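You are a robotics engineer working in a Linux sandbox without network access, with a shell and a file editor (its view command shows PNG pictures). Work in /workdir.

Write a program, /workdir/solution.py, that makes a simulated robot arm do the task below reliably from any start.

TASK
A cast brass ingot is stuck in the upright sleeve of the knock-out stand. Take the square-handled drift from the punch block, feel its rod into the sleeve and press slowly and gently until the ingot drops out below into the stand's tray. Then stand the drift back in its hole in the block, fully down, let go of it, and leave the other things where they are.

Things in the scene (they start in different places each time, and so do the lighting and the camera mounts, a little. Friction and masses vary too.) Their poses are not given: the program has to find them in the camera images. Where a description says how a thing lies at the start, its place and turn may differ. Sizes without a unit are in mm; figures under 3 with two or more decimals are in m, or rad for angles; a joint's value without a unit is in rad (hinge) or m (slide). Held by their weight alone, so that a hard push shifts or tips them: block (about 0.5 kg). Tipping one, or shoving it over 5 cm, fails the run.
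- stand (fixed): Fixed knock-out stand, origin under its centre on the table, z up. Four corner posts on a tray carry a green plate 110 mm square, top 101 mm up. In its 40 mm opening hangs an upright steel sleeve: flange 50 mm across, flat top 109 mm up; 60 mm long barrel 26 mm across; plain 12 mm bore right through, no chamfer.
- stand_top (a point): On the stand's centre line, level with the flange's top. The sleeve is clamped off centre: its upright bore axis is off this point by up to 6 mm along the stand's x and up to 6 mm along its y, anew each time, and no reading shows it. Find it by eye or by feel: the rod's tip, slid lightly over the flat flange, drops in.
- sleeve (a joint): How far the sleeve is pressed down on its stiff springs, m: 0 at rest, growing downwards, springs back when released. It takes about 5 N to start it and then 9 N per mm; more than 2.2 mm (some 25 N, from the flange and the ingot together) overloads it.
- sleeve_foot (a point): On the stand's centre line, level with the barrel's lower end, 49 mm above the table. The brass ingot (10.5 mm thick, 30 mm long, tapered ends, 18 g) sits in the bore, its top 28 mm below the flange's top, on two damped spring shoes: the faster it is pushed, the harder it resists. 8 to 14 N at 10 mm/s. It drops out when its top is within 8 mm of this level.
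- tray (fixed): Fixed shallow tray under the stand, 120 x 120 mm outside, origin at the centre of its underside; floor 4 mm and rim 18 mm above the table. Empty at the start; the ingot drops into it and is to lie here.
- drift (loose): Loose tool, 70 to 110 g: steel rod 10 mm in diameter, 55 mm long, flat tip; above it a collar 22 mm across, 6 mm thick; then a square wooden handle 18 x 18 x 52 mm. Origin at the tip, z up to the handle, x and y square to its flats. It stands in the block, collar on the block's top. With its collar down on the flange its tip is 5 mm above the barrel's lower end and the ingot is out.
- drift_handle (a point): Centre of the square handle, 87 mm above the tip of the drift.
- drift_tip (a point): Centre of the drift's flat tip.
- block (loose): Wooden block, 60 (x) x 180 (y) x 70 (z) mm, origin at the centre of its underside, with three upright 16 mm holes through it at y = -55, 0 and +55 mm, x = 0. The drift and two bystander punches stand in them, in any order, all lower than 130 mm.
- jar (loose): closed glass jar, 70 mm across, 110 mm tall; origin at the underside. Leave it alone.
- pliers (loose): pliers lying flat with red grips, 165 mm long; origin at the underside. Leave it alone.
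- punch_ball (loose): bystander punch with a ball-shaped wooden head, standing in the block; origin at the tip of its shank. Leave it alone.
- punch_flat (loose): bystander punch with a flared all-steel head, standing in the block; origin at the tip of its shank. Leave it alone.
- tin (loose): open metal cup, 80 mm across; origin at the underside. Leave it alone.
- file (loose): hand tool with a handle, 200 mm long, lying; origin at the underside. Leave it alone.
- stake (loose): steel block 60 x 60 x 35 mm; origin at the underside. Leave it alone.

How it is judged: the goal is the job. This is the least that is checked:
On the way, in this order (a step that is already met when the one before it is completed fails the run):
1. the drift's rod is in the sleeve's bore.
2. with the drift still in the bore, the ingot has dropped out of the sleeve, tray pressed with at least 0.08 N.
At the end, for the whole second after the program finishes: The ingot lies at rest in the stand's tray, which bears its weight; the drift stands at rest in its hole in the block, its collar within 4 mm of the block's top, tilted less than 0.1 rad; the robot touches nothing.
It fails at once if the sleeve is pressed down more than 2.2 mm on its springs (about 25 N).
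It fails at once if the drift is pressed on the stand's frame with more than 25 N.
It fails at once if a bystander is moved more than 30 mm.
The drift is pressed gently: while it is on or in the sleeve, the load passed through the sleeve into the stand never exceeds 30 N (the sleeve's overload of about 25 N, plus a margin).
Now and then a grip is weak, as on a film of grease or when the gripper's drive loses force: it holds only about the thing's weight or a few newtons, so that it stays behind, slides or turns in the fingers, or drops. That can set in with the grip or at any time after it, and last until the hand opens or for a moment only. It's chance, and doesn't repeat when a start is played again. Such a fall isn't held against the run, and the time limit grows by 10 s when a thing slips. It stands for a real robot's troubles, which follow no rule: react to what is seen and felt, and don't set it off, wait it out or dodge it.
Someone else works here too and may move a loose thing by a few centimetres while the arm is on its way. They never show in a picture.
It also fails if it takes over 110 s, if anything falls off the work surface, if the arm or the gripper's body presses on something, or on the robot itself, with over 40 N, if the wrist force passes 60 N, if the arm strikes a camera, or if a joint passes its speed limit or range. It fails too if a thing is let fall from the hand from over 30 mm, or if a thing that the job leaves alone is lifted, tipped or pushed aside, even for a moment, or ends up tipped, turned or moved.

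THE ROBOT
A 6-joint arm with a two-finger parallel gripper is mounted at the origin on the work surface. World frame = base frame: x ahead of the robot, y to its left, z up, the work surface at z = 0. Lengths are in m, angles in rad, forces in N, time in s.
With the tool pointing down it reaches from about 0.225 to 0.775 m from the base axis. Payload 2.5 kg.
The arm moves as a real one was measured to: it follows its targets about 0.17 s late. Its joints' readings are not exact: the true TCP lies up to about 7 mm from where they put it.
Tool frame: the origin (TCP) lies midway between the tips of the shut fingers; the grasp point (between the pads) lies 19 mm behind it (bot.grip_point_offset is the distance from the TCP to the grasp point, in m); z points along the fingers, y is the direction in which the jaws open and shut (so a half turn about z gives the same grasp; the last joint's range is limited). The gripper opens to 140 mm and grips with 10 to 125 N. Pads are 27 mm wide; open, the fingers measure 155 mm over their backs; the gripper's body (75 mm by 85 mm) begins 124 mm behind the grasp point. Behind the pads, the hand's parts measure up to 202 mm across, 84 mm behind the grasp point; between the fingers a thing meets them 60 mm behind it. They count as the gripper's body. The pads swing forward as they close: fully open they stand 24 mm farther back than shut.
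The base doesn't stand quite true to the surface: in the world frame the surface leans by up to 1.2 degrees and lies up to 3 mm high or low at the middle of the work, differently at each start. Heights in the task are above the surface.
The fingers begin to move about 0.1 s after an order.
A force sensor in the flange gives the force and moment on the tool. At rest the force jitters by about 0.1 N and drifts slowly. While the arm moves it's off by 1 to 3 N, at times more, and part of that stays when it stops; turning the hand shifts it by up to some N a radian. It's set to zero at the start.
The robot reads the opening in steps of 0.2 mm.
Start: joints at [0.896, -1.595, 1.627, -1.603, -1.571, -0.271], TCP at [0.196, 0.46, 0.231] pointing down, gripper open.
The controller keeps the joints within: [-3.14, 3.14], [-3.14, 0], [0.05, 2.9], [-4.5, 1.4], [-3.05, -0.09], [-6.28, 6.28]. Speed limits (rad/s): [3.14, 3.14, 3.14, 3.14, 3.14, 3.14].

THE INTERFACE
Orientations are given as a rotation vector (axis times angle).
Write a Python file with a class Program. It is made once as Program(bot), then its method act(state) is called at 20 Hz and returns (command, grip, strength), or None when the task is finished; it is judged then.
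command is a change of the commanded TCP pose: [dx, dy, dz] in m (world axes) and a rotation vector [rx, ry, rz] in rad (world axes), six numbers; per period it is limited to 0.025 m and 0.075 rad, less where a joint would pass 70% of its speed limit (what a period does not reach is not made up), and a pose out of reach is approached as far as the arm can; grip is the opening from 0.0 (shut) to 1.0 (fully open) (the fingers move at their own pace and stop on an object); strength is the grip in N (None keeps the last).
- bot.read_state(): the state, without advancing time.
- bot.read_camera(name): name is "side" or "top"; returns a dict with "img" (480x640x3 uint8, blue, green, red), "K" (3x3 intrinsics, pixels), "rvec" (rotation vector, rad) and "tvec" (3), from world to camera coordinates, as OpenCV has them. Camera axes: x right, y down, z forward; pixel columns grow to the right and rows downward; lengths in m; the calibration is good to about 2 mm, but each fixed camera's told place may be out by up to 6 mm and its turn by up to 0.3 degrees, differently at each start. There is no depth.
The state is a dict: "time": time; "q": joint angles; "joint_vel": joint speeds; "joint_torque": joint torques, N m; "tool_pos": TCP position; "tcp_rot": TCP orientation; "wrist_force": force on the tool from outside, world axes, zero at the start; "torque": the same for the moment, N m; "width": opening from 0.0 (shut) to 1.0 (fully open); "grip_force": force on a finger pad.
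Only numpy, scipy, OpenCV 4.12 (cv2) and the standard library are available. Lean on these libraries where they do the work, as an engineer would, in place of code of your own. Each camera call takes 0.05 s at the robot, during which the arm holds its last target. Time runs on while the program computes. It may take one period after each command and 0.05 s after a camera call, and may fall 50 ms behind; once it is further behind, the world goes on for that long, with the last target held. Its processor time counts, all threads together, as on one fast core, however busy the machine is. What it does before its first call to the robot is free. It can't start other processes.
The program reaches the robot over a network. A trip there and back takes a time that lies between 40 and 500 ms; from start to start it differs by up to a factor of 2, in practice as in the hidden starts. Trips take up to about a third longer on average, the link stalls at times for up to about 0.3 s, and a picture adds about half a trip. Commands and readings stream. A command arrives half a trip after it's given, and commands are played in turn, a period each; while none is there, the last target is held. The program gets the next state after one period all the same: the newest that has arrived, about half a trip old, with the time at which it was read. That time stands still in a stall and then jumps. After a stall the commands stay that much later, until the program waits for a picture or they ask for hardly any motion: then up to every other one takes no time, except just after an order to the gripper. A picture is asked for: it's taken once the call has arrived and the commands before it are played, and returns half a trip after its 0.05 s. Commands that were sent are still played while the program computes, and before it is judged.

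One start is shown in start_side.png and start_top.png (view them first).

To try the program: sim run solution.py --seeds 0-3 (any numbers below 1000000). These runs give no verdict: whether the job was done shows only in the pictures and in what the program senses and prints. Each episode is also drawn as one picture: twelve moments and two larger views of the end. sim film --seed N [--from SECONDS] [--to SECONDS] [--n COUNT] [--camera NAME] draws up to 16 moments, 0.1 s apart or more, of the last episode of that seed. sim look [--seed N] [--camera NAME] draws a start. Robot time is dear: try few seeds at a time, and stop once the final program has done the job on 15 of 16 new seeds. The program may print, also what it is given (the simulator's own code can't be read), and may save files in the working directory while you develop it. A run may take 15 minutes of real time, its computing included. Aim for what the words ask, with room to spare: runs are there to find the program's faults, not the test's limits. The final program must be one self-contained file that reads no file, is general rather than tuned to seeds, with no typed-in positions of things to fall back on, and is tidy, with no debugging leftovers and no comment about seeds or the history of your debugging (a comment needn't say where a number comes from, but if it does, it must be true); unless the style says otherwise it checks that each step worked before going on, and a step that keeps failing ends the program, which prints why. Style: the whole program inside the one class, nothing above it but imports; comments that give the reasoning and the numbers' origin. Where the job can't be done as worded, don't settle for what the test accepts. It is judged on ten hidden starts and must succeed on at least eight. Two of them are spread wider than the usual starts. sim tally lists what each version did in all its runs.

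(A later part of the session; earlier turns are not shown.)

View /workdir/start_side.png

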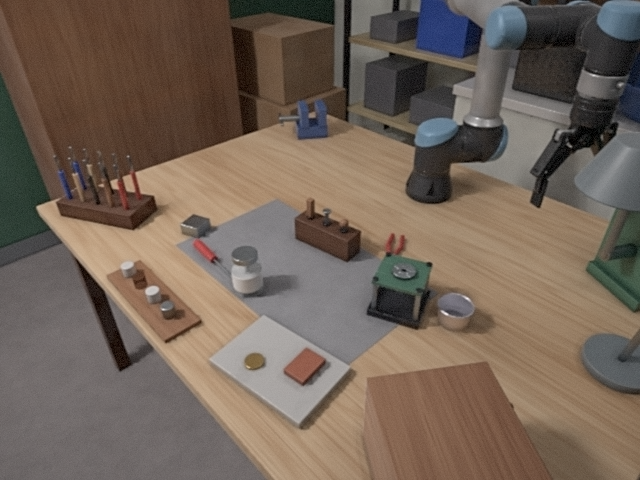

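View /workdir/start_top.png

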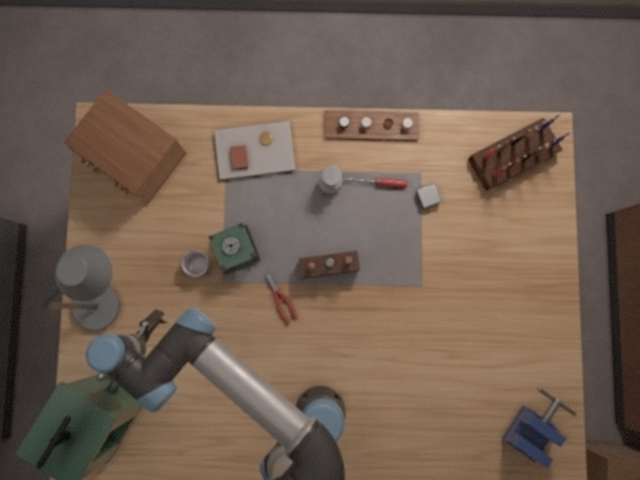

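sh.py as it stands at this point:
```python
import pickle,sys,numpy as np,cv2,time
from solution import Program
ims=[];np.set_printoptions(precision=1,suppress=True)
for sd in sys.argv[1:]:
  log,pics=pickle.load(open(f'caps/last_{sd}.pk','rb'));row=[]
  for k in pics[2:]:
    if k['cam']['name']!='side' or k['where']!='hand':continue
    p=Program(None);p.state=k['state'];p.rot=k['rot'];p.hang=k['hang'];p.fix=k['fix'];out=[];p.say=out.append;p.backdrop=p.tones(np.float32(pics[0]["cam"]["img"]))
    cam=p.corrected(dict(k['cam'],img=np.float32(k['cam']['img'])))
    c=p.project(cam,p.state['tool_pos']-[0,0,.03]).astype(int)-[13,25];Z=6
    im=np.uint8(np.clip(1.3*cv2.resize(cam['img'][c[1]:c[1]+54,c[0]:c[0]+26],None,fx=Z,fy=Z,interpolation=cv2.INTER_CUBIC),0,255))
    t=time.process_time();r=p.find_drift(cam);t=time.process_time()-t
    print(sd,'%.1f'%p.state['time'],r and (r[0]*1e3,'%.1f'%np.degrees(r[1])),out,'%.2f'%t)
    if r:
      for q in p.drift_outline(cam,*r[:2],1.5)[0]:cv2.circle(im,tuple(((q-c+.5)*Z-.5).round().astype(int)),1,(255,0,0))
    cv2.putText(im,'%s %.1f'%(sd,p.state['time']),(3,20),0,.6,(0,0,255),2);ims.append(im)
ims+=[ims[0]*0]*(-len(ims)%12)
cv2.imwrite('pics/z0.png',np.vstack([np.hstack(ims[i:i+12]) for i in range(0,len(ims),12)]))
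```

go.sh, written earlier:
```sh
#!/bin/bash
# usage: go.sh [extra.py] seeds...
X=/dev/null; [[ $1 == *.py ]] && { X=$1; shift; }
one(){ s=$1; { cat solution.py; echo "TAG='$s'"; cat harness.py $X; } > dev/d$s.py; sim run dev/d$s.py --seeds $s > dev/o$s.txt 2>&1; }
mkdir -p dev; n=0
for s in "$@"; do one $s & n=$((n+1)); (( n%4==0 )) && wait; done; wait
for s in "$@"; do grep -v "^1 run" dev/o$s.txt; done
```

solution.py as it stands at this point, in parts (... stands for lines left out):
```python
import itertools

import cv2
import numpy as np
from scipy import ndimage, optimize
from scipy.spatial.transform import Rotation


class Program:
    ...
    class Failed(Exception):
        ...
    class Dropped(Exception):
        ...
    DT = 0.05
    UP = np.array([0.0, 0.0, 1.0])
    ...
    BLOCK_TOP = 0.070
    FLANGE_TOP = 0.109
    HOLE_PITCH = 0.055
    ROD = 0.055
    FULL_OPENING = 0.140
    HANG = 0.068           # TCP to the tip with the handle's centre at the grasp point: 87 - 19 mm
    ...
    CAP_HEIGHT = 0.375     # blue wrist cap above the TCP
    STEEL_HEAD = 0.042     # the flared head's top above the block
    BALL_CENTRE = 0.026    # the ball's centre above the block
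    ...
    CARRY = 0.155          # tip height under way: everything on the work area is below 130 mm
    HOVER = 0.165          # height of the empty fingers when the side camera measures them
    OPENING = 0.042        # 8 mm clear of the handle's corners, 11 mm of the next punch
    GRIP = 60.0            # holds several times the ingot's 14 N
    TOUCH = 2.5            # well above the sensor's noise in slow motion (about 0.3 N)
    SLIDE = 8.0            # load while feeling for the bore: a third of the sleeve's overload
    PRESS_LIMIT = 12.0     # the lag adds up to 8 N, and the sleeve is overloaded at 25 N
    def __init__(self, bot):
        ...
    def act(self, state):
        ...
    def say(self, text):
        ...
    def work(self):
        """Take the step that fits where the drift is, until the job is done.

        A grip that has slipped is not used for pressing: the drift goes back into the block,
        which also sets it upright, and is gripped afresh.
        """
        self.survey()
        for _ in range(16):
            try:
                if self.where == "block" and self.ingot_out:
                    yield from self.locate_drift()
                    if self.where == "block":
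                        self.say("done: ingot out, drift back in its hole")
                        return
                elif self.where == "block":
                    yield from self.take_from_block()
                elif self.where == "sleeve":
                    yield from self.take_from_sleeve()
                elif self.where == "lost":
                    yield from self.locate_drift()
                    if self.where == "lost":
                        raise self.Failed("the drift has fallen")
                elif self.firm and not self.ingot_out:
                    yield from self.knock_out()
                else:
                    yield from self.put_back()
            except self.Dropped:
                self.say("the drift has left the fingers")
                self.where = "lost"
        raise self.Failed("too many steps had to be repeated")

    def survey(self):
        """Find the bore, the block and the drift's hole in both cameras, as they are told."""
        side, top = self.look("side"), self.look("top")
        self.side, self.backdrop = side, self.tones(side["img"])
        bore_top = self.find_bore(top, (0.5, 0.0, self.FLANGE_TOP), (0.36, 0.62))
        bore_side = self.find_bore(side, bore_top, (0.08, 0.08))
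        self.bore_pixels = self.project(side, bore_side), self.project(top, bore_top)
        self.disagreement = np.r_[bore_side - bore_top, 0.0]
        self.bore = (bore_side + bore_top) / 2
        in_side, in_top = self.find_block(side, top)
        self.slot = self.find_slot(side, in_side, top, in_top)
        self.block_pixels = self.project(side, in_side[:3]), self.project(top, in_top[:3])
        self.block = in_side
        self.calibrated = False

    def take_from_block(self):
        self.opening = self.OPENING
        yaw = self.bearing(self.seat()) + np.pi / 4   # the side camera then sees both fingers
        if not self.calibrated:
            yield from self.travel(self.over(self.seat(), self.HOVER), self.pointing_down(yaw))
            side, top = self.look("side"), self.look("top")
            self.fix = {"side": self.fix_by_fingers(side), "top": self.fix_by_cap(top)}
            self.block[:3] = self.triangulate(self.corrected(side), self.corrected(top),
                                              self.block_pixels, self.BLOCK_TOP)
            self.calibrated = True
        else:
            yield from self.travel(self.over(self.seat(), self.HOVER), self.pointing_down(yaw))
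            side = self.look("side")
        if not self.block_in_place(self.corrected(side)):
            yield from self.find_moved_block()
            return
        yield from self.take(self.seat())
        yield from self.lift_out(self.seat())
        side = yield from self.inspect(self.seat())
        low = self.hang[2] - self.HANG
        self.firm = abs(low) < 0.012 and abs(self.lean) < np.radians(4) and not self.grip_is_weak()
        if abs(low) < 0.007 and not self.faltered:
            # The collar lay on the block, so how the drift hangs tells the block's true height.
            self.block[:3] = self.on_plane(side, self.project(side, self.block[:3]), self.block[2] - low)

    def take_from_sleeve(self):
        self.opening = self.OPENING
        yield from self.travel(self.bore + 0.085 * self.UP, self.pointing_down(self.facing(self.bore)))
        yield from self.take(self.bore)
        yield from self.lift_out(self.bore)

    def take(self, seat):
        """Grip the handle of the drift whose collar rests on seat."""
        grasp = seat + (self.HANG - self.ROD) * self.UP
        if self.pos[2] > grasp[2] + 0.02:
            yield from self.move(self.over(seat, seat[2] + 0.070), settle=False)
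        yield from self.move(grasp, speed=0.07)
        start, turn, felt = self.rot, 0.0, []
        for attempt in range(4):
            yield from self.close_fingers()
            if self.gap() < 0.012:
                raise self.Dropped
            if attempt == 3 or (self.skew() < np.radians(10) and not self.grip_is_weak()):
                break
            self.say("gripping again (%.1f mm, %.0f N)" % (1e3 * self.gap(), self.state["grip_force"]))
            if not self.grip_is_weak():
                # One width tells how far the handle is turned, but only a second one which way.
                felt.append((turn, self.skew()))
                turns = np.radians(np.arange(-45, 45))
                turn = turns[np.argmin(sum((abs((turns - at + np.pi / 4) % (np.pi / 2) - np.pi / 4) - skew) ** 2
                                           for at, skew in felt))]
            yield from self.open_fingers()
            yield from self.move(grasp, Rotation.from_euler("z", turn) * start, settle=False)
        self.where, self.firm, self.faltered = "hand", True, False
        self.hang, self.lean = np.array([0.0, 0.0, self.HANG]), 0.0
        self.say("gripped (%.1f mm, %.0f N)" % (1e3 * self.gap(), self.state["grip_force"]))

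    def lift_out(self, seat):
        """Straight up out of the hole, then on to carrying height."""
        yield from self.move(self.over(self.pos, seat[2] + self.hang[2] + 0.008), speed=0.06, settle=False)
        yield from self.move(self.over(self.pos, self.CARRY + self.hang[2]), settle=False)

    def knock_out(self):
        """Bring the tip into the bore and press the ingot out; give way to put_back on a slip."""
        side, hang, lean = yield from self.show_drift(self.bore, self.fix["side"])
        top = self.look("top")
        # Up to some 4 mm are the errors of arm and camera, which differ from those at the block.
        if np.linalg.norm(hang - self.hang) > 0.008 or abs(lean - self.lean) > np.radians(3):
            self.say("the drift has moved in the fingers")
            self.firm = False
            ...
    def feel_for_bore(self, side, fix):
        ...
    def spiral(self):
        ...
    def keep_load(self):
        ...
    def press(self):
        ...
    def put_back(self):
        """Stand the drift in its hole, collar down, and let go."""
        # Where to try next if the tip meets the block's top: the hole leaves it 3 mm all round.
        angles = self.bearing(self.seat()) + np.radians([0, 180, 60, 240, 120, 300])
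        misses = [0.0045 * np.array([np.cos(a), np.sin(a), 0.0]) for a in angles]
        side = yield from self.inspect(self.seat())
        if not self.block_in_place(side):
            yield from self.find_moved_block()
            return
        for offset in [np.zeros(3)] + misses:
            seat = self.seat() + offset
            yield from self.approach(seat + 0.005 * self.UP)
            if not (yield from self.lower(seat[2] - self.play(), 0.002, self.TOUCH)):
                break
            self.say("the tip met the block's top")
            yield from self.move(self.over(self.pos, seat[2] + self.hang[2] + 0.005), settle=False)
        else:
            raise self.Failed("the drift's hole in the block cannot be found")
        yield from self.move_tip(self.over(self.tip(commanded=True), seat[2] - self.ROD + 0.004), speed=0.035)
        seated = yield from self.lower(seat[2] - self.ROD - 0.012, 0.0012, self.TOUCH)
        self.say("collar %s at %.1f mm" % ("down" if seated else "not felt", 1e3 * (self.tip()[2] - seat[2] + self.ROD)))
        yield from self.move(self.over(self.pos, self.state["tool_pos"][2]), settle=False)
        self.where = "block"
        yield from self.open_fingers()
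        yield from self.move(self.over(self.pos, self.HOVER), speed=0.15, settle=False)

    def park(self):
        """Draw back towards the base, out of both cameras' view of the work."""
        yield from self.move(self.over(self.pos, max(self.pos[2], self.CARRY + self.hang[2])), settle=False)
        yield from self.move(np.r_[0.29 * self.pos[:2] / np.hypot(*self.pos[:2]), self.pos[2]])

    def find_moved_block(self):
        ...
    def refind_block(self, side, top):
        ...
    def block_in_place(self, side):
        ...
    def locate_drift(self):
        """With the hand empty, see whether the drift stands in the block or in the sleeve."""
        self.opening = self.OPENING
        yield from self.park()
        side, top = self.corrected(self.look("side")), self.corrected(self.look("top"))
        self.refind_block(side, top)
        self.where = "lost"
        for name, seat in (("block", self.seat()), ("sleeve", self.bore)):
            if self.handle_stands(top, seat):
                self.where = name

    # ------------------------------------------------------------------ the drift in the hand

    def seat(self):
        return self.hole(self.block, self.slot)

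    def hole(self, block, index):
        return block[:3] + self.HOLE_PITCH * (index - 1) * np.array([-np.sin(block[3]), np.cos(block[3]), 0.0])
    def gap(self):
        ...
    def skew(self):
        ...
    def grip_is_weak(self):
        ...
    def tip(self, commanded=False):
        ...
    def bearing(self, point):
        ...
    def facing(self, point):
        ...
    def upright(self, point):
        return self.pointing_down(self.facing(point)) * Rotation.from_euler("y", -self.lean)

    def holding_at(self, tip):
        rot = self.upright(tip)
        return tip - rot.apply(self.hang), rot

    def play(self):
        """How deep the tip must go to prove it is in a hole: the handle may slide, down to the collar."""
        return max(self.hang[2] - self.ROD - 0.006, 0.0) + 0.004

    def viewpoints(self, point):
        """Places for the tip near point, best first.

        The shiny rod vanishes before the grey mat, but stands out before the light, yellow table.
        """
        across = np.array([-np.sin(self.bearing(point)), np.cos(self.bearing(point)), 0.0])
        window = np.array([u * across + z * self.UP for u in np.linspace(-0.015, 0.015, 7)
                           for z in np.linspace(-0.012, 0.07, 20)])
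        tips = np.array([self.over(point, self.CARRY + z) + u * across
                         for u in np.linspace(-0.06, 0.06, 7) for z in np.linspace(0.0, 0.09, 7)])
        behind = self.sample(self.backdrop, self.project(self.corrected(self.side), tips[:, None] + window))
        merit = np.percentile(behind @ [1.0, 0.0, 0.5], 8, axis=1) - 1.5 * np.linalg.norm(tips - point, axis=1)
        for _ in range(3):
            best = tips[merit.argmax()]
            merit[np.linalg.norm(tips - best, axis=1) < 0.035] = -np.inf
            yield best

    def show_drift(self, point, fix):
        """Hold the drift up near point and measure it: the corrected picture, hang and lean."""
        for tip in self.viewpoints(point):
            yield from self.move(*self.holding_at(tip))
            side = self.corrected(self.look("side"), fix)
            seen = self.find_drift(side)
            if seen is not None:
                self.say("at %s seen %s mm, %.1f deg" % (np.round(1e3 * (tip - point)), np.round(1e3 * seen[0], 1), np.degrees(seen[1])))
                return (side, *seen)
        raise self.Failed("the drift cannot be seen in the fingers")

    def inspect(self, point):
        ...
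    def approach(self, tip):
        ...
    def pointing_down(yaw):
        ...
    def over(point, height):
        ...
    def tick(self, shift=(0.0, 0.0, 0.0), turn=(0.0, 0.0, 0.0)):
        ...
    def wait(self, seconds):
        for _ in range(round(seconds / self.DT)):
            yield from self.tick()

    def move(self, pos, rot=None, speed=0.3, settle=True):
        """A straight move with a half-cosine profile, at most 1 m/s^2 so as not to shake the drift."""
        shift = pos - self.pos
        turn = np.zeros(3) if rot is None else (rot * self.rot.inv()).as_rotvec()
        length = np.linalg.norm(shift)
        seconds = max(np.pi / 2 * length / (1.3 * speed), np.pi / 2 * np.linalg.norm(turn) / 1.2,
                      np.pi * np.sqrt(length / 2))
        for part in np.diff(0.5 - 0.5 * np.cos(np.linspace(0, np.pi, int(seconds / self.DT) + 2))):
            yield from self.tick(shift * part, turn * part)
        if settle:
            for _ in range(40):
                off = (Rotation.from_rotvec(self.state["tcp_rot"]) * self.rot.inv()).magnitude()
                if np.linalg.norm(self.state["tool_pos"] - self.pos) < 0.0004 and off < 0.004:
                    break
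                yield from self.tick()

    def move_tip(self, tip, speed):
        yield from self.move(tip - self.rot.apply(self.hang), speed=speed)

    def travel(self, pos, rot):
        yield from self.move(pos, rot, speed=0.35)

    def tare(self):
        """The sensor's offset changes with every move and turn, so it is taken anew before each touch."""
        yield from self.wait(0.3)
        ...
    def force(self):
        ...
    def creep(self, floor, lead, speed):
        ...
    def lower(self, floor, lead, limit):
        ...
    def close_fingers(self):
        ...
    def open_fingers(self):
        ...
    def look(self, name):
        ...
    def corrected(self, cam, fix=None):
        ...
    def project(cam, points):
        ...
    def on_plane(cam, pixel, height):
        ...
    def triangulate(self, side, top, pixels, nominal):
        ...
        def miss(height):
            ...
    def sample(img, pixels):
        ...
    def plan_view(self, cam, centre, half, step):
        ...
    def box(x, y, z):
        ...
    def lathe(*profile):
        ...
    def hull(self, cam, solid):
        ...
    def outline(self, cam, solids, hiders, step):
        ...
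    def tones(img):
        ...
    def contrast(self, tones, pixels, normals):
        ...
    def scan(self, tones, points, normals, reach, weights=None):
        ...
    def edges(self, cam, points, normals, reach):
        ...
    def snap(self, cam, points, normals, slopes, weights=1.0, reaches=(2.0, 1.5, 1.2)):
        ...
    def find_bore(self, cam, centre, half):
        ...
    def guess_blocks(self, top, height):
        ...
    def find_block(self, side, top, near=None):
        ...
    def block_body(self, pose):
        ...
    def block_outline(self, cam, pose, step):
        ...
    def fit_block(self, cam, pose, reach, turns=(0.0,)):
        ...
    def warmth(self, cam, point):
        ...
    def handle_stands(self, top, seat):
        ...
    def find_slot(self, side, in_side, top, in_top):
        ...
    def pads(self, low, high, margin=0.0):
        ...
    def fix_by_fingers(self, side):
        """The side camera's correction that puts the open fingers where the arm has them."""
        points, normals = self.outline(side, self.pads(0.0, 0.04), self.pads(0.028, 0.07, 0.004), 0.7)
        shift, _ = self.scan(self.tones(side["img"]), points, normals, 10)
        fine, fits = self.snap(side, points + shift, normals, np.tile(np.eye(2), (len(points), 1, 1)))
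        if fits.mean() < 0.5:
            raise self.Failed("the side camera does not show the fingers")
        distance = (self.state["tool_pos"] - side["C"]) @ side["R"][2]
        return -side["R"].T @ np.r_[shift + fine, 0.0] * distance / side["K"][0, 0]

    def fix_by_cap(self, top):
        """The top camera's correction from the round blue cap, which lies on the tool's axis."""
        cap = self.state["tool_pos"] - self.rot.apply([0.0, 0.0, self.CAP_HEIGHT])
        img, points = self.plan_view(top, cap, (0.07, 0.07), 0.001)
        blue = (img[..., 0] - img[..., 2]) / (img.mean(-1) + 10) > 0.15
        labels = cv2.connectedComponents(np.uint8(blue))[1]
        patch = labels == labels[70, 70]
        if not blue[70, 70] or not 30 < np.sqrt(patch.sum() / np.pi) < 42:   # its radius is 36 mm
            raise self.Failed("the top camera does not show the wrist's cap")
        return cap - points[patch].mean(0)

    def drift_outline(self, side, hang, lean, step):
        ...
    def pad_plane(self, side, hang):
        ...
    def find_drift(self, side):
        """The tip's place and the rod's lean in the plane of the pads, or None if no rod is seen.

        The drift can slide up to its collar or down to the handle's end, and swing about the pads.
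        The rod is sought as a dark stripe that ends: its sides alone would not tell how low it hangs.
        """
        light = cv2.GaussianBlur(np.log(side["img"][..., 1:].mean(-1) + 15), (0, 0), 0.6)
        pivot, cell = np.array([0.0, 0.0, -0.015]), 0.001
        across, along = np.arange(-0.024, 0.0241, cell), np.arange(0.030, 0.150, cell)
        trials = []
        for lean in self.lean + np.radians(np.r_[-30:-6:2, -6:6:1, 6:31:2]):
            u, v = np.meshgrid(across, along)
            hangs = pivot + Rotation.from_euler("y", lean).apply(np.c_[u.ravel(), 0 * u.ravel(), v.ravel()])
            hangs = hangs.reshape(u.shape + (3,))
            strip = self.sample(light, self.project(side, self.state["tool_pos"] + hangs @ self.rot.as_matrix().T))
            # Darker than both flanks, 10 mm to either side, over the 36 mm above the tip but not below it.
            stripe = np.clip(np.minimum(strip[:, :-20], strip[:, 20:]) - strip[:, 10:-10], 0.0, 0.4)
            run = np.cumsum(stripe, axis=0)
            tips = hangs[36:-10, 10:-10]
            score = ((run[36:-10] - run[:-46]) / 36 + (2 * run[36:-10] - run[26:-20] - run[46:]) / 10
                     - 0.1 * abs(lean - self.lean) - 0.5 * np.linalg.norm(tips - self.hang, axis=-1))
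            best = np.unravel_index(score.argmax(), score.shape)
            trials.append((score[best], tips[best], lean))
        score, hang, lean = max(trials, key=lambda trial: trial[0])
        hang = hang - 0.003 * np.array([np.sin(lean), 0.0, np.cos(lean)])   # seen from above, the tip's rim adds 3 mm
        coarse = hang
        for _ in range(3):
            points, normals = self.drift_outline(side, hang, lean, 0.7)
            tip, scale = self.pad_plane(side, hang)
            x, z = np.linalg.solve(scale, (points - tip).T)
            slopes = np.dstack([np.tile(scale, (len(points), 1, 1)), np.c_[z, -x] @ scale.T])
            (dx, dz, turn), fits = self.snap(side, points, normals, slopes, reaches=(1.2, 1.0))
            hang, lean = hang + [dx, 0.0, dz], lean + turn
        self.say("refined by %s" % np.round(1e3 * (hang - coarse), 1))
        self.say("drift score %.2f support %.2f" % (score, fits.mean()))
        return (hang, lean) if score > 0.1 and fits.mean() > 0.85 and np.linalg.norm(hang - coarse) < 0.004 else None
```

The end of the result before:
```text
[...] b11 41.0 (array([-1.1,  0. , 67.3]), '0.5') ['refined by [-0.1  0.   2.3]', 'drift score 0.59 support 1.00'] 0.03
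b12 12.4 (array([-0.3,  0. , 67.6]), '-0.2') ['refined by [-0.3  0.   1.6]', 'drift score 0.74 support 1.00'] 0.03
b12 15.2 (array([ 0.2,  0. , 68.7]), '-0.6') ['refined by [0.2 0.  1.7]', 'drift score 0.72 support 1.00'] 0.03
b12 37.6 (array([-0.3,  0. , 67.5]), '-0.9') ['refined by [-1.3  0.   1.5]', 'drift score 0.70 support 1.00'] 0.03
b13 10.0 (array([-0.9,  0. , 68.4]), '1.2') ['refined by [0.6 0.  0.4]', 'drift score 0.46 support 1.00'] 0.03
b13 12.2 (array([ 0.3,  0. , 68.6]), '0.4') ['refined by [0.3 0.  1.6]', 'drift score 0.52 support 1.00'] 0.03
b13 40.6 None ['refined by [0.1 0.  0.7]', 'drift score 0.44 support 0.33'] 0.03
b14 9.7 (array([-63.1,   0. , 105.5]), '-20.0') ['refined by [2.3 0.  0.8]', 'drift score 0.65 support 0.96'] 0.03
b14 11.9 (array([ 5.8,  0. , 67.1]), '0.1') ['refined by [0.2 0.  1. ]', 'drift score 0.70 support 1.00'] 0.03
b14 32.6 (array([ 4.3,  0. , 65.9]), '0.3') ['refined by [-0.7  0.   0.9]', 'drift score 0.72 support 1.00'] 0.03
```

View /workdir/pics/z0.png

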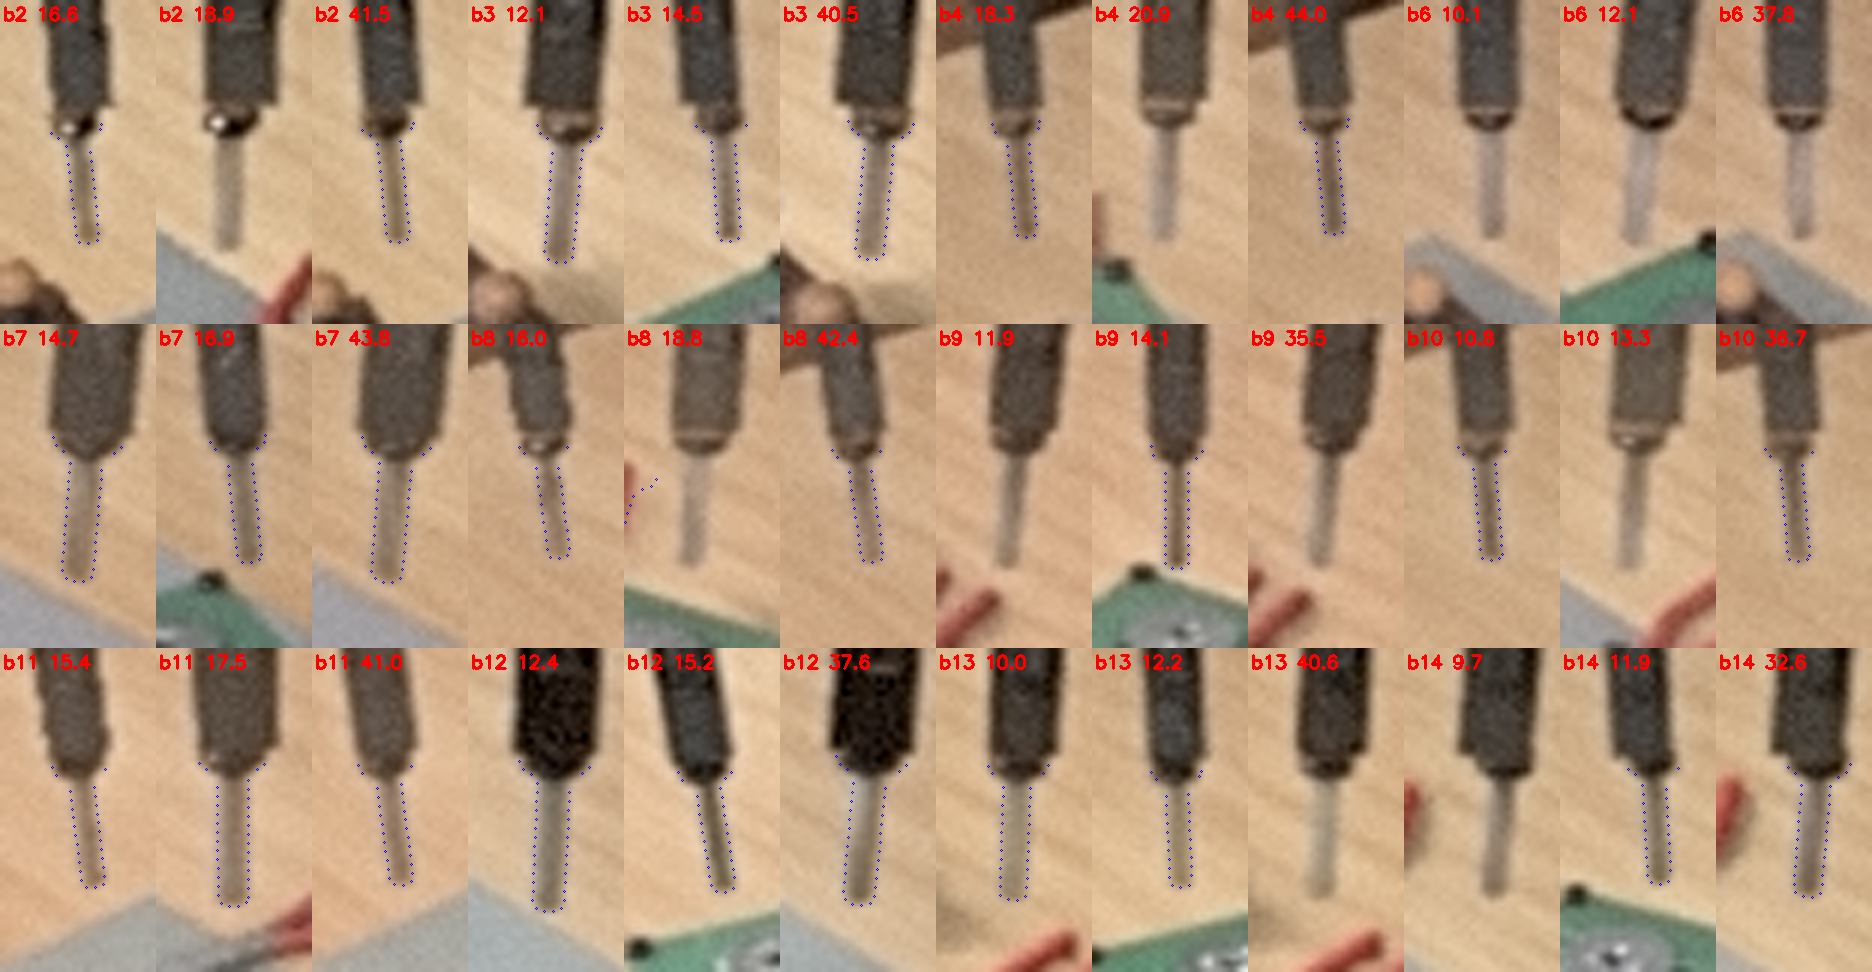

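```bash
cd /workdir; python3 - <<'E'
s=open('solution.py').read()
def sub(a,b,new):
    global s
    i=s.index(a);j=s.index(b,i);s=s[:i]+new+s[j:]
def rep(a,b):
    global s
    assert a in s,a
    s=s.replace(a,b)
sub("        The rod is sought as a dark","        coarse = hang",'''        The rod is a stripe that was not in the first picture; where it comes out from under the dark
        collar tells how low it hangs.
        """
        novel = self.tones(side["img"]) - self.backdrop
        pivot = np.array([0.0, 0.0, -0.015])
        u, v = np.meshgrid(np.arange(-24, 25) * 1e-3, np.arange(8, 135) * 1e-3)   # 1 mm cells
        trials = []
        for lean in self.lean + np.radians(np.r_[-30:-6:2, -6:6:1, 6:31:2]):
            cells = pivot + np.dstack([u, 0 * u, v]) @ Rotation.from_euler("y", lean).as_matrix().T
            strip = self.sample(novel, self.project(side, self.state["tool_pos"] + cells @ self.rot.as_matrix().T))
            middle, cells = strip[:, 10:-10], cells[:, 10:-10]
            stripe = np.minimum(*(np.linalg.norm(middle - flank, axis=-1) for flank in (strip[:, :-20], strip[:, 20:])))
            stripe = cv2.blur(np.minimum(stripe / 0.2, 1.0), (5, 39))
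            light = cv2.blur(middle[..., 0], (5, 5))
            rows = np.arange(10, len(cells) - 45)
            collar = np.tanh((light[rows + 3] - light[rows - 3]) / 0.8)
            # Seen from 35 degrees above, the collar's near rim hides 7 mm of the rod's 55.
            tips = cells[rows] + 0.048 * np.array([np.sin(lean), 0.0, np.cos(lean)])
            score = (stripe[rows + 24] + collar - 0.3 * abs(lean - self.lean)
                     - 2.0 * np.linalg.norm(tips - self.hang, axis=-1))
            best = np.unravel_index(score.argmax(), score.shape)
            trials.append((score[best], tips[best], lean))
        score, hang, lean = max(trials, key=lambda trial: trial[0])
''')
rep("score > 0.1 and","score > 0.7 and")
open('solution.py','w').write(s)
E
python3 sh.py b2 b3 b4 b6 b7 b8 b9 b10 b11 b12 b13 b14; python3 sh.py a2 a3 a4 0 1| grep -v "score 1\.[3-9]"
```

```text
b2 16.6 (array([-2.2,  0. , 71.6]), '1.4') ['refined by [0.6 0.  3.6]', 'drift score 1.64 support 1.00'] 0.04
b2 18.9 (array([-3.5,  0. , 69.3]), '1.5') ['refined by [-0.5  0.  -1.7]', 'drift score 1.76 support 1.00'] 0.03
b2 41.5 (array([-2.1,  0. , 71.4]), '1.2') ['refined by [-0.1  0.   1.4]', 'drift score 1.67 support 1.00'] 0.03
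b3 12.1 (array([ 4.8,  0. , 71.1]), '0.9') ['refined by [-0.7  0.   0. ]', 'drift score 1.58 support 1.00'] 0.04
b3 14.5 (array([ 7.5,  0. , 69.6]), '0.7') ['refined by [-0.5  0.   1.6]', 'drift score 1.50 support 1.00'] 0.04
b3 40.5 (array([ 4.9,  0. , 71. ]), '0.4') ['refined by [-0.6  0.  -0.1]', 'drift score 1.55 support 1.00'] 0.04
b4 18.3 (array([-1.2,  0. , 68.8]), '0.2') ['refined by [-0.7  0.   0.8]', 'drift score 1.36 support 1.00'] 0.04
b4 20.9 (array([-3.8,  0. , 66.5]), '0.4') ['refined by [ 0.6  0.  -0.5]', 'drift score 1.36 support 1.00'] 0.03
b4 44.0 (array([-1.6,  0. , 69. ]), '-0.2') ['refined by [-1.6  0.   1. ]', 'drift score 1.35 support 1.00'] 0.04
b6 10.1 (array([ 1.2,  0. , 66.4]), '0.6') ['refined by [ 0.7  0.  -0.6]', 'drift score 1.46 support 1.00'] 0.03
b6 12.1 (array([-1. ,  0. , 66.7]), '-0.0') ['refined by [ 0.9  0.  -1.3]', 'drift score 1.64 support 1.00'] 0.03
b6 37.8 (array([ 0.5,  0. , 66.1]), '0.2') ['refined by [-0.5  0.  -0.9]', 'drift score 1.33 support 1.00'] 0.03
b7 14.7 (array([ 1. ,  0. , 67.6]), '1.4') ['refined by [1.2 0.  0.3]', 'drift score 1.41 support 1.00'] 0.04
b7 16.9 (array([ 2.8,  0. , 67.7]), '1.5') ['refined by [0.2 0.  0.7]', 'drift score 1.46 support 1.00'] 0.04
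b7 43.8 (array([ 1. ,  0. , 67.7]), '1.4') ['refined by [ 0.   0.  -2.3]', 'drift score 1.39 support 1.00'] 0.04
b8 16.0 (array([-0.7,  0. , 68.6]), '0.5') ['refined by [1.  0.  1.5]', 'drift score 1.35 support 1.00'] 0.04
b8 18.8 (array([-4.6,  0. , 68. ]), '-0.2') ['refined by [ 0.4  0.  -1. ]', 'drift score 1.39 support 1.00'] 0.04
b8 42.4 (array([-0.9,  0. , 68.4]), '0.7') ['refined by [1.7 0.  2.4]', 'drift score 1.34 support 1.00'] 0.04
b9 11.9 (array([-0.2,  0. , 68.2]), '1.1') ['refined by [-0.2  0.   0.2]', 'drift score 1.44 support 1.00'] 0.04
b9 14.1 (array([ 0.6,  0. , 70.5]), '0.4') ['refined by [1.6 0.  0.5]', 'drift score 1.44 support 1.00'] 0.03
b9 35.5 (array([ 0. ,  0. , 68.5]), '1.1') ['refined by [0.3 0.  1.4]', 'drift score 1.44 support 1.00'] 0.04
b10 10.8 (array([-1.4,  0. , 69.7]), '0.9') ['refined by [-0.4  0.   0.7]', 'drift score 1.27 support 1.00'] 0.04
b10 13.3 (array([-2.8,  0. , 66.9]), '1.2') ['refined by [ 1.4  0.  -0. ]', 'drift score 1.31 support 1.00'] 0.04
b10 36.7 (array([-1.9,  0. , 69.7]), '0.6') ['refined by [0.  0.  1.7]', 'drift score 1.19 support 1.00'] 0.04
b11 15.4 (array([-1. ,  0. , 68.2]), '-0.5') ['refined by [-0.   0.   2.2]', 'drift score 1.46 support 1.00'] 0.03
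b11 17.5 (array([-2.4,  0. , 66.5]), '0.2') ['refined by [-1.4  0.  -0.5]', 'drift score 1.45 support 1.00'] 0.03
b11 41.0 (array([-1.1,  0. , 67.3]), '0.5') ['refined by [0.7 0.  1.3]', 'drift score 1.43 support 1.00'] 0.04
b12 12.4 (array([-0.3,  0. , 67.6]), '-0.3') ['refined by [-0.4  0.   0.5]', 'drift score 1.79 support 1.00'] 0.04
b12 15.2 (array([ 0.2,  0. , 66.3]), '-0.4') ['refined by [-1.4  0.   0.2]', 'drift score 1.64 support 1.00'] 0.04
b12 37.6 (array([-0.3,  0. , 67.5]), '-0.9') ['refined by [-0.3  0.   0.5]', 'drift score 1.80 support 1.00'] 0.03
b13 10.0 (array([-0.9,  0. , 68.4]), '1.2') ['refined by [1.  0.  1.4]', 'drift score 1.61 support 1.00'] 0.03
b13 12.2 (array([ 0.3,  0. , 68.6]), '0.4') ['refined by [0.1 0.  3.5]', 'drift score 1.61 support 1.00'] 0.03
b13 40.6 (array([-0.6,  0. , 68.9]), '0.9') ['refined by [0.4 0.  0.9]', 'drift score 1.66 support 1.00'] 0.04
b14 9.7 (array([ 3.9,  0. , 66.4]), '-0.1') ['refined by [0.9 0.  2.2]', 'drift score 1.61 support 1.00'] 0.04
b14 11.9 (array([ 5.8,  0. , 67.1]), '0.1') ['refined by [-1.2  0.   2.1]', 'drift score 1.60 support 1.00'] 0.04
b14 32.6 (array([ 4.3,  0. , 65.9]), '0.3') ['refined by [ 1.3  0.  -0.1]', 'drift score 1.65 support 1.00'] 0.04
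a2 21.8 None ['refined by [2.4 0.  3.1]', 'drift score 1.22 support 0.65'] 0.04
a4 23.3 None ['refined by [ -3.8   0.  -14.9]', 'drift score 1.10 support 0.85'] 0.03
a4 29.2 (array([-1.1,  0. , 68.5]), '0.7') ['refined by [0.4 0.  0.5]', 'drift score 1.27 support 1.00'] 0.03
a4 51.3 None ['refined by [-5.1  0.  -3.2]', 'drift score 1.21 support 0.72'] 0.04
a4 81.5 None ['refined by [-5.5  0.  -3.5]', 'drift score 1.20 support 0.72'] 0.04
0 28.4 None ['refined by [-0.4  0.   2.9]', 'drift score 0.86 support 0.68'] 0.04
1 31.1 None ['refined by [4.6 0.  4.5]', 'drift score 0.95 support 0.76'] 0.04
```

```bash
cd /workdir; cp solution.py keep/v3.py; python3 - <<'E'
s=open('solution.py').read()
def sub(a,b,new):
    global s
    i=s.index(a);j=s.index(b,i);s=s[:i]+new+s[j:]
def rep(a,b):
    global s
    assert a in s,a
    s=s.replace(a,b)
rep("np.linalg.norm(hang - coarse) < 0.004","np.linalg.norm(hang - coarse) < 0.005")
sub("        self.survey()\n        for _ in range(16)","    def survey",'''        self.survey()
        tries = collections.Counter()
        while True:
            if self.where == "block":
                step = self.locate_drift if self.ingot_out else self.take_from_block
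            elif self.where == "hand":
                step = self.knock_out if self.firm and not self.ingot_out else self.put_back
            else:
                step = {"sleeve": self.take_from_sleeve, "table": self.take_from_table,
                        "lost": self.locate_drift}[self.where]
            tries[step] += 1
            if tries[step] > 5:
                raise self.Failed("%s keeps failing" % step.__name__)
            try:
                yield from step()
            except self.Dropped:
                self.say("the drift is not in the fingers")
                self.where = "lost"
            if step == self.locate_drift and self.where == "block" and self.ingot_out:
                self.say("done: the ingot is out and the drift stands in its hole")
                return

''')
rep("import itertools\n","import collections\nimport itertools\n")
rep('self.side, self.backdrop = side, self.tones(side["img"])','self.side = side\n        self.backdrop = {cam["name"]: self.tones(cam["img"]) for cam in (side, top)}')
rep('self.sample(self.backdrop, ','self.sample(self.backdrop["side"], ');rep('- self.backdrop\n','- self.backdrop["side"]\n')
sub("        yaw = self.bearing(self.seat()) + np.pi / 4","        if not self.block_in_place(self.corrected",'''        rot = self.pointing_down(self.bearing(self.seat()) + np.pi / 4)   # the side camera sees both fingers
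        if self.calibrated:
            yield from self.move(self.over(self.seat(), self.HOVER), rot)
            side = self.look("side")
        else:
            side = yield from self.calibrate(rot)
''')
rep('''    def take_from_block(self):''','''    def calibrate(self, rot):
        """Show the open hand to both cameras by the block, and place the block in the arm's coordinates."""
        for place in self.viewpoints(self.over(self.seat(), self.HOVER), self.HOVER, (0.035, 0.04)):
            yield from self.move(place, rot, speed=0.35)
            side = self.look("side")
            fix = self.fix_by_fingers(side)
            if fix is not None:
                break
        else:
            raise self.Failed("the side camera does not show the fingers")
        top = self.look("top")
        self.fix, self.calibrated = {"side": fix, "top": self.fix_by_cap(top)}, True
        self.block[:3] = self.triangulate(self.corrected(side), self.corrected(top), self.block_pixels, self.BLOCK_TOP)
        return side

    def take_from_block(self):''')
sub("    def take_from_sleeve","    def take(self",'''    def take_from_sleeve(self):
        yield from self.move(self.over(self.bore, self.pos[2]), self.pointing_down(self.facing(self.bore)))
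        yield from self.take(self.sleeve_seat())
        yield from self.lift_out(self.bore)
        yield from self.inspect(self.bore)

    def take_from_table(self):
        """Pick up the fallen drift with the hand leaning 45 degrees towards the handle's end.

        Leaning as far the other way, the hand then holds it upright and can stand it in the block.
        """
        handle, back = self.fallen[:3], np.array([np.cos(self.fallen[3]), np.sin(self.fallen[3]), 0.0])
        for distance, across in itertools.product(np.arange(-0.01, 0.13, 0.01), (-1, 0, 1)):
            # The hand widens from 35 mm either side at the pads to 70 mm at the knuckles.
            point = handle + distance * back + across * np.cross(self.UP, back) * min(0.04 + distance / 2, 0.07)
            in_block = Rotation.from_euler("z", -self.block[3]).apply(point - self.block[:3])
            if np.linalg.norm((point - self.bore)[:2]) < 0.08 or np.all(abs(in_block[:2]) < (0.035, 0.095)):
                raise self.Failed("the drift has fallen too close to the stand or the block to be picked up")
        # Of the two ways round, take the one that leans the wrist towards y = 0 over the block.
        lean = np.copysign(np.pi / 4, -self.seat()[1])
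        down = self.pointing_down(self.fallen[3] + (np.pi if lean > 0 else 0.0))
        yield from self.move(self.over(handle, self.HOVER), down, settle=False)
        yield from self.move(self.pos, down * Rotation.from_euler("y", np.copysign(np.pi / 4, lean)), settle=False)
        # The pads' lower corners are 10 mm below the TCP: feel for the table, then back off.
        self.hang = np.zeros(3)
        yield from self.move(handle + 0.010 * self.UP, speed=0.1)
        yield from self.tare()
        yield from self.lower(handle[2] - 0.002, 0.0015, self.TOUCH)
        yield from self.move(self.state["tool_pos"] + 0.002 * self.UP, settle=False)
        for attempt in range(3):
            yield from self.close_fingers()
            if attempt == 2 or not self.grip_is_weak():
                break
            yield from self.open_fingers()
        self.where, self.firm, self.faltered = "hand", False, False
        self.lean, self.hang = lean, 0.087 * np.array([np.sin(lean), 0.0, np.cos(lean)])
        yield from self.move(self.over(self.pos, self.CARRY + self.HANG), speed=0.15, settle=False)
        yield from self.move(self.pos, down, settle=False)

''')
rep('''        if self.pos[2] > grasp[2] + 0.02:
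            yield from self.move(self.over(seat, seat[2] + 0.070), settle=False)
''','''        if self.pos[2] > grasp[2] + 0.02:
            yield from self.move(seat + 0.080 * self.UP, settle=False)   # 22 mm above the handle
''')
rep("self.move(self.over(self.pos, seat[2] + self.hang[2] + 0.008), speed=0.06","self.move(self.over(self.pos, seat[2] + self.drop() + 0.008), speed=0.06")
rep("        yield from self.move(self.over(self.pos, self.CARRY + self.hang[2]), settle=False)","        yield from self.move(self.over(self.pos, self.CARRY + self.drop()), settle=False)")
rep("seat[2] + self.hang[2] + 0.005","seat[2] + self.drop() + 0.005")
rep("max(self.pos[2], self.CARRY + self.hang[2])), settle=False)\n        yield from self.move(np.r_[0.29 * self.pos[:2] / np.hypot(*self.pos[:2]), self.pos[2]])",
"max(self.pos[2], self.CARRY + self.HANG + 0.02)), settle=False)\n        yield from self.move(np.r_[0.29 * self.pos[:2] / np.hypot(*self.pos[:2]), self.pos[2]],\n                             self.pointing_down(self.facing(self.pos)))")
rep("max(self.hang[2] - self.ROD - 0.006, 0.0)","np.clip(self.hang[2] - self.ROD - 0.006, 0.0, 0.025)")
rep('''    def play(self):''','''    def drop(self):
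        return -self.rot.apply(self.hang)[2]

    def sleeve_seat(self):
        """Where the collar is when the drift stands in the sleeve: on the flange, or held up by the ingot."""
        return self.bore + (0.0 if self.ingot_out else self.ROD - 0.028) * self.UP

    def play(self):''')
sub("        yield from self.move_tip(self.over(self.tip(commanded=True), seat[2] - self.ROD","        yield from self.move(self.over(self.pos, self.state[\"tool_pos\"][2]), settle",'''        yield from self.lower(seat[2] - self.ROD + 0.004, 0.003, 2 * self.TOUCH)
        yield from self.lower(seat[2] - self.ROD - self.play(), 0.0012, self.TOUCH)
        short = self.tip()[2] - (seat[2] - self.ROD)
        self.say("collar down at %.1f mm" % (1e3 * short))
        if short > 0.015:
            self.say("the rod sticks in the block's hole")
            yield from self.lift_out(seat)
            return
''')
rep('''        yield from self.move(self.over(self.pos, self.HOVER), speed=0.15, settle=False)
''','''        yield from self.move(self.over(self.pos, self.HOVER), speed=0.15, settle=False)
''')
sub('        self.where = "lost"\n        for name, seat',"    # ------------------------------------------------------------------ the drift in the hand",'''        if self.handle_stands(top, self.seat()):
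            self.where = "block"
        elif self.handle_stands(top, self.sleeve_seat()):
            self.where = "sleeve"
        else:
            self.where, self.fallen = "table", self.find_fallen(side, top)

''')
sub("    def viewpoints","        behind =",'''    def viewpoints(self, point, lowest, size):
        """Three places near point, best first, to show a thing of this half width and height.

        The shiny rod vanishes before the grey mat and the fingers before the black tray, but both
        stand out before the light, yellow table.
        """
        across = np.array([-np.sin(self.bearing(point)), np.cos(self.bearing(point)), 0.0])
        window = np.array([u * across + z * self.UP for u in np.linspace(-size[0], size[0], 9)
                           for z in np.linspace(-0.012, size[1], 20)])
        tips = np.array([self.over(point, lowest + z) + u * across
                         for u in np.linspace(-0.06, 0.06, 7) for z in np.linspace(0.0, 0.09, 7)])
''')
rep("for tip in self.viewpoints(point):","for tip in self.viewpoints(point, self.CARRY, (0.015, 0.07)):")
sub("    def travel","    def tare","")
rep('''                    break
                yield from self.tick()

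''','''                    return
                yield from self.tick()
            if np.linalg.norm(self.state["tool_pos"] - self.pos) > 0.003:
                raise self.Failed("the arm does not reach its target")

''')
# vision at rest uses the commanded pose
i=s.index("    def pads(")
s=s[:i]+s[i:].replace('self.state["tool_pos"]','self.pos')
rep('''        if fits.mean() < 0.5:
            raise self.Failed("the side camera does not show the fingers")
''','''        self.say("fingers %.2f" % fits.mean())
        if fits.mean() < 0.75:
            return None
''')
sub("        labels = cv2.connected","        return cap -",'''        labels, count = ndimage.label(ndimage.binary_fill_holes(blue))
        patch = labels == np.median(labels[55:86, 55:86])
        if not count or not 30 < np.sqrt(patch.sum() / np.pi) < 42:   # its radius is 36 mm
            raise self.Failed("the top camera does not show the wrist's cap")
''')
rep('''    def pads(''','''    def find_fallen(self, side, top):
        """The handle's centre and the yaw from tip to handle of the drift lying on the table."""
        height = (self.block[2] - self.BLOCK_TOP + self.bore[2] - self.FLANGE_TOP) / 2 + 0.010
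        solids = [self.box((-0.026, 0.026), (-0.009, 0.009), (-0.009, 0.009)),
                  self.box((-0.032, -0.026), (-0.010, 0.010), (-0.010, 0.010)),
                  self.box((-0.087, -0.032), (-0.005, 0.005), (-0.003, 0.003))]
        novel = {cam["name"]: self.tones(cam["img"]) - self.backdrop[cam["name"]] for cam in (side, top)}

        def match(cam, centre, yaws, reach):
            for yaw in yaws:
                placed = [Rotation.from_euler("z", yaw).apply(solid) + centre for solid in solids]
                shift, score = self.scan(novel[cam["name"]], *self.outline(cam, placed, [], 2.0), reach)
                yield score, self.on_plane(cam, self.project(cam, centre) + shift, height), yaw

        # Spots of the handle's size that are redder than in the first picture, clear of the parked arm.
        img, points = self.plan_view(dict(top, img=novel["top"]), (0.55, 0.0, height), (0.25, 0.45), 0.003)
        spots = cv2.GaussianBlur(img[..., 1], (0, 0), 3) - cv2.GaussianBlur(img[..., 1], (0, 0), 9)
        trials = []
        for _ in range(6):
            centre = points[np.unravel_index(spots.argmax(), spots.shape)]
            spots[np.linalg.norm(points - centre, axis=-1) < 0.05] = -np.inf
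            for half in (0.0, np.pi):
                _, at, yaw = max(match(top, centre, half + np.radians(np.arange(0, 180, 10)), 6), key=lambda m: m[0])
                score, at, yaw = max(match(top, at, yaw + np.radians(np.arange(-6, 7, 2)), 2), key=lambda m: m[0])
                trials.append((score + next(match(side, at, [yaw], 3))[0], np.r_[at, yaw]))
        trials.sort(key=lambda trial: -trial[0])
        self.say("fallen %s" % [(round(float(a), 2), np.round(b, 3).tolist()) for a, b in trials[:4]])
        score, pose = trials[0]
        if score < 0.3:
            raise self.Failed("the drift has fallen and cannot be seen lying on the table")
        return pose

    def pads(''')
open('solution.py','w').write(s)
E
cat > x_lay.py <<'E'

class Program(Program):
    laid=False
    def knock_out(s):
        if s.laid:
            yield from Base.knock_out(s);return
        s.laid=True
        rng=np.random.default_rng(int(TAG))
        mid=(s.bore+s.block[:3])/2+[-.03,0,0]
        yaw=rng.uniform(0,2*np.pi)
        mid[2]=s.block[2]-.07+.002
        yield from s.move(s.over(mid,.24))
        rot=Rotation.from_rotvec(.2*np.array([np.cos(yaw),np.sin(yaw),0]))*s.rot
        yield from s.move(mid-rot.apply(s.hang)+[0,0,.12],rot)
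        yield from s.move(mid-rot.apply(s.hang),rot,speed=.1)
        s.where='lost';s.opening=.12
        yield from s.wait(1.)
        print('laid at',mid,yaw,s.state['time'])
E
./go.sh x_lay.py 1 0 | grep -v "drift score\|printed\|warmth\|refined"
```

```text
seed 1: ran (23.25 s, 0.51 s of it while the program computed)
  peaks (forces smoothed over 0.04 s; joint_speed as a share of its limit): {'wrist_N': 1.97, 'joint_speed': 0.37}
      2.6 s  fingers 1.00
      2.6 s  triangulated 5.3, miss 1.1 px
      7.4 s  gripping again (17.4 mm, 21 N)
      9.0 s  gripped (16.6 mm, 58 N)
     12.5 s  at [ 11. -17.  80.] seen [ 1.9  0.  67.9] mm, 0.5 deg
    laid at [0.43185126 0.10377357 0.00733131] 3.2158701122134374 18.4
     20.8 s  fallen [(0.35, [0.402, 0.207, 0.013, 1.466]), (0.28, [0.405, 0.195, 0.013, 4.677]), (0.27, [0.285, 0.138, 0.013, 6.178]), (0.27, [0.294, 0.138, 0.013, -0.105])]
    Stopped: the drift has fallen too close to the stand or the block to be picked up
seed 1 drawn, picture: /workdir/pics/film_43_1.png
seed 0: ran (21.06 s, 0.43 s of it while the program computed)
  peaks (forces smoothed over 0.04 s; joint_speed as a share of its limit): {'wrist_N': 3.5, 'joint_speed': 0.45}
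      3.4 s  fingers 1.00
      3.4 s  triangulated 6.8, miss 1.3 px
      7.1 s  gripped (16.6 mm, 58 N)
     10.5 s  at [-16.  13.  78.] seen [ 1.9  0.  67. ] mm, 1.9 deg
    laid at [0.4985677  0.09837267 0.00979187] 4.002148315014479 16.1
     18.7 s  fallen [(0.28, [0.42, 0.165, 0.014, 2.269]), (0.26, [0.306, 0.132, 0.014, 6.144]), (0.26, [0.306, 0.132, 0.014, -0.105]), (0.25, [0.297, 0.027, 0.014, 0.0])]
    Stopped: the drift has fallen and cannot be seen lying on the table
seed 0 drawn, picture: /workdir/pics/film_44_0.png
```

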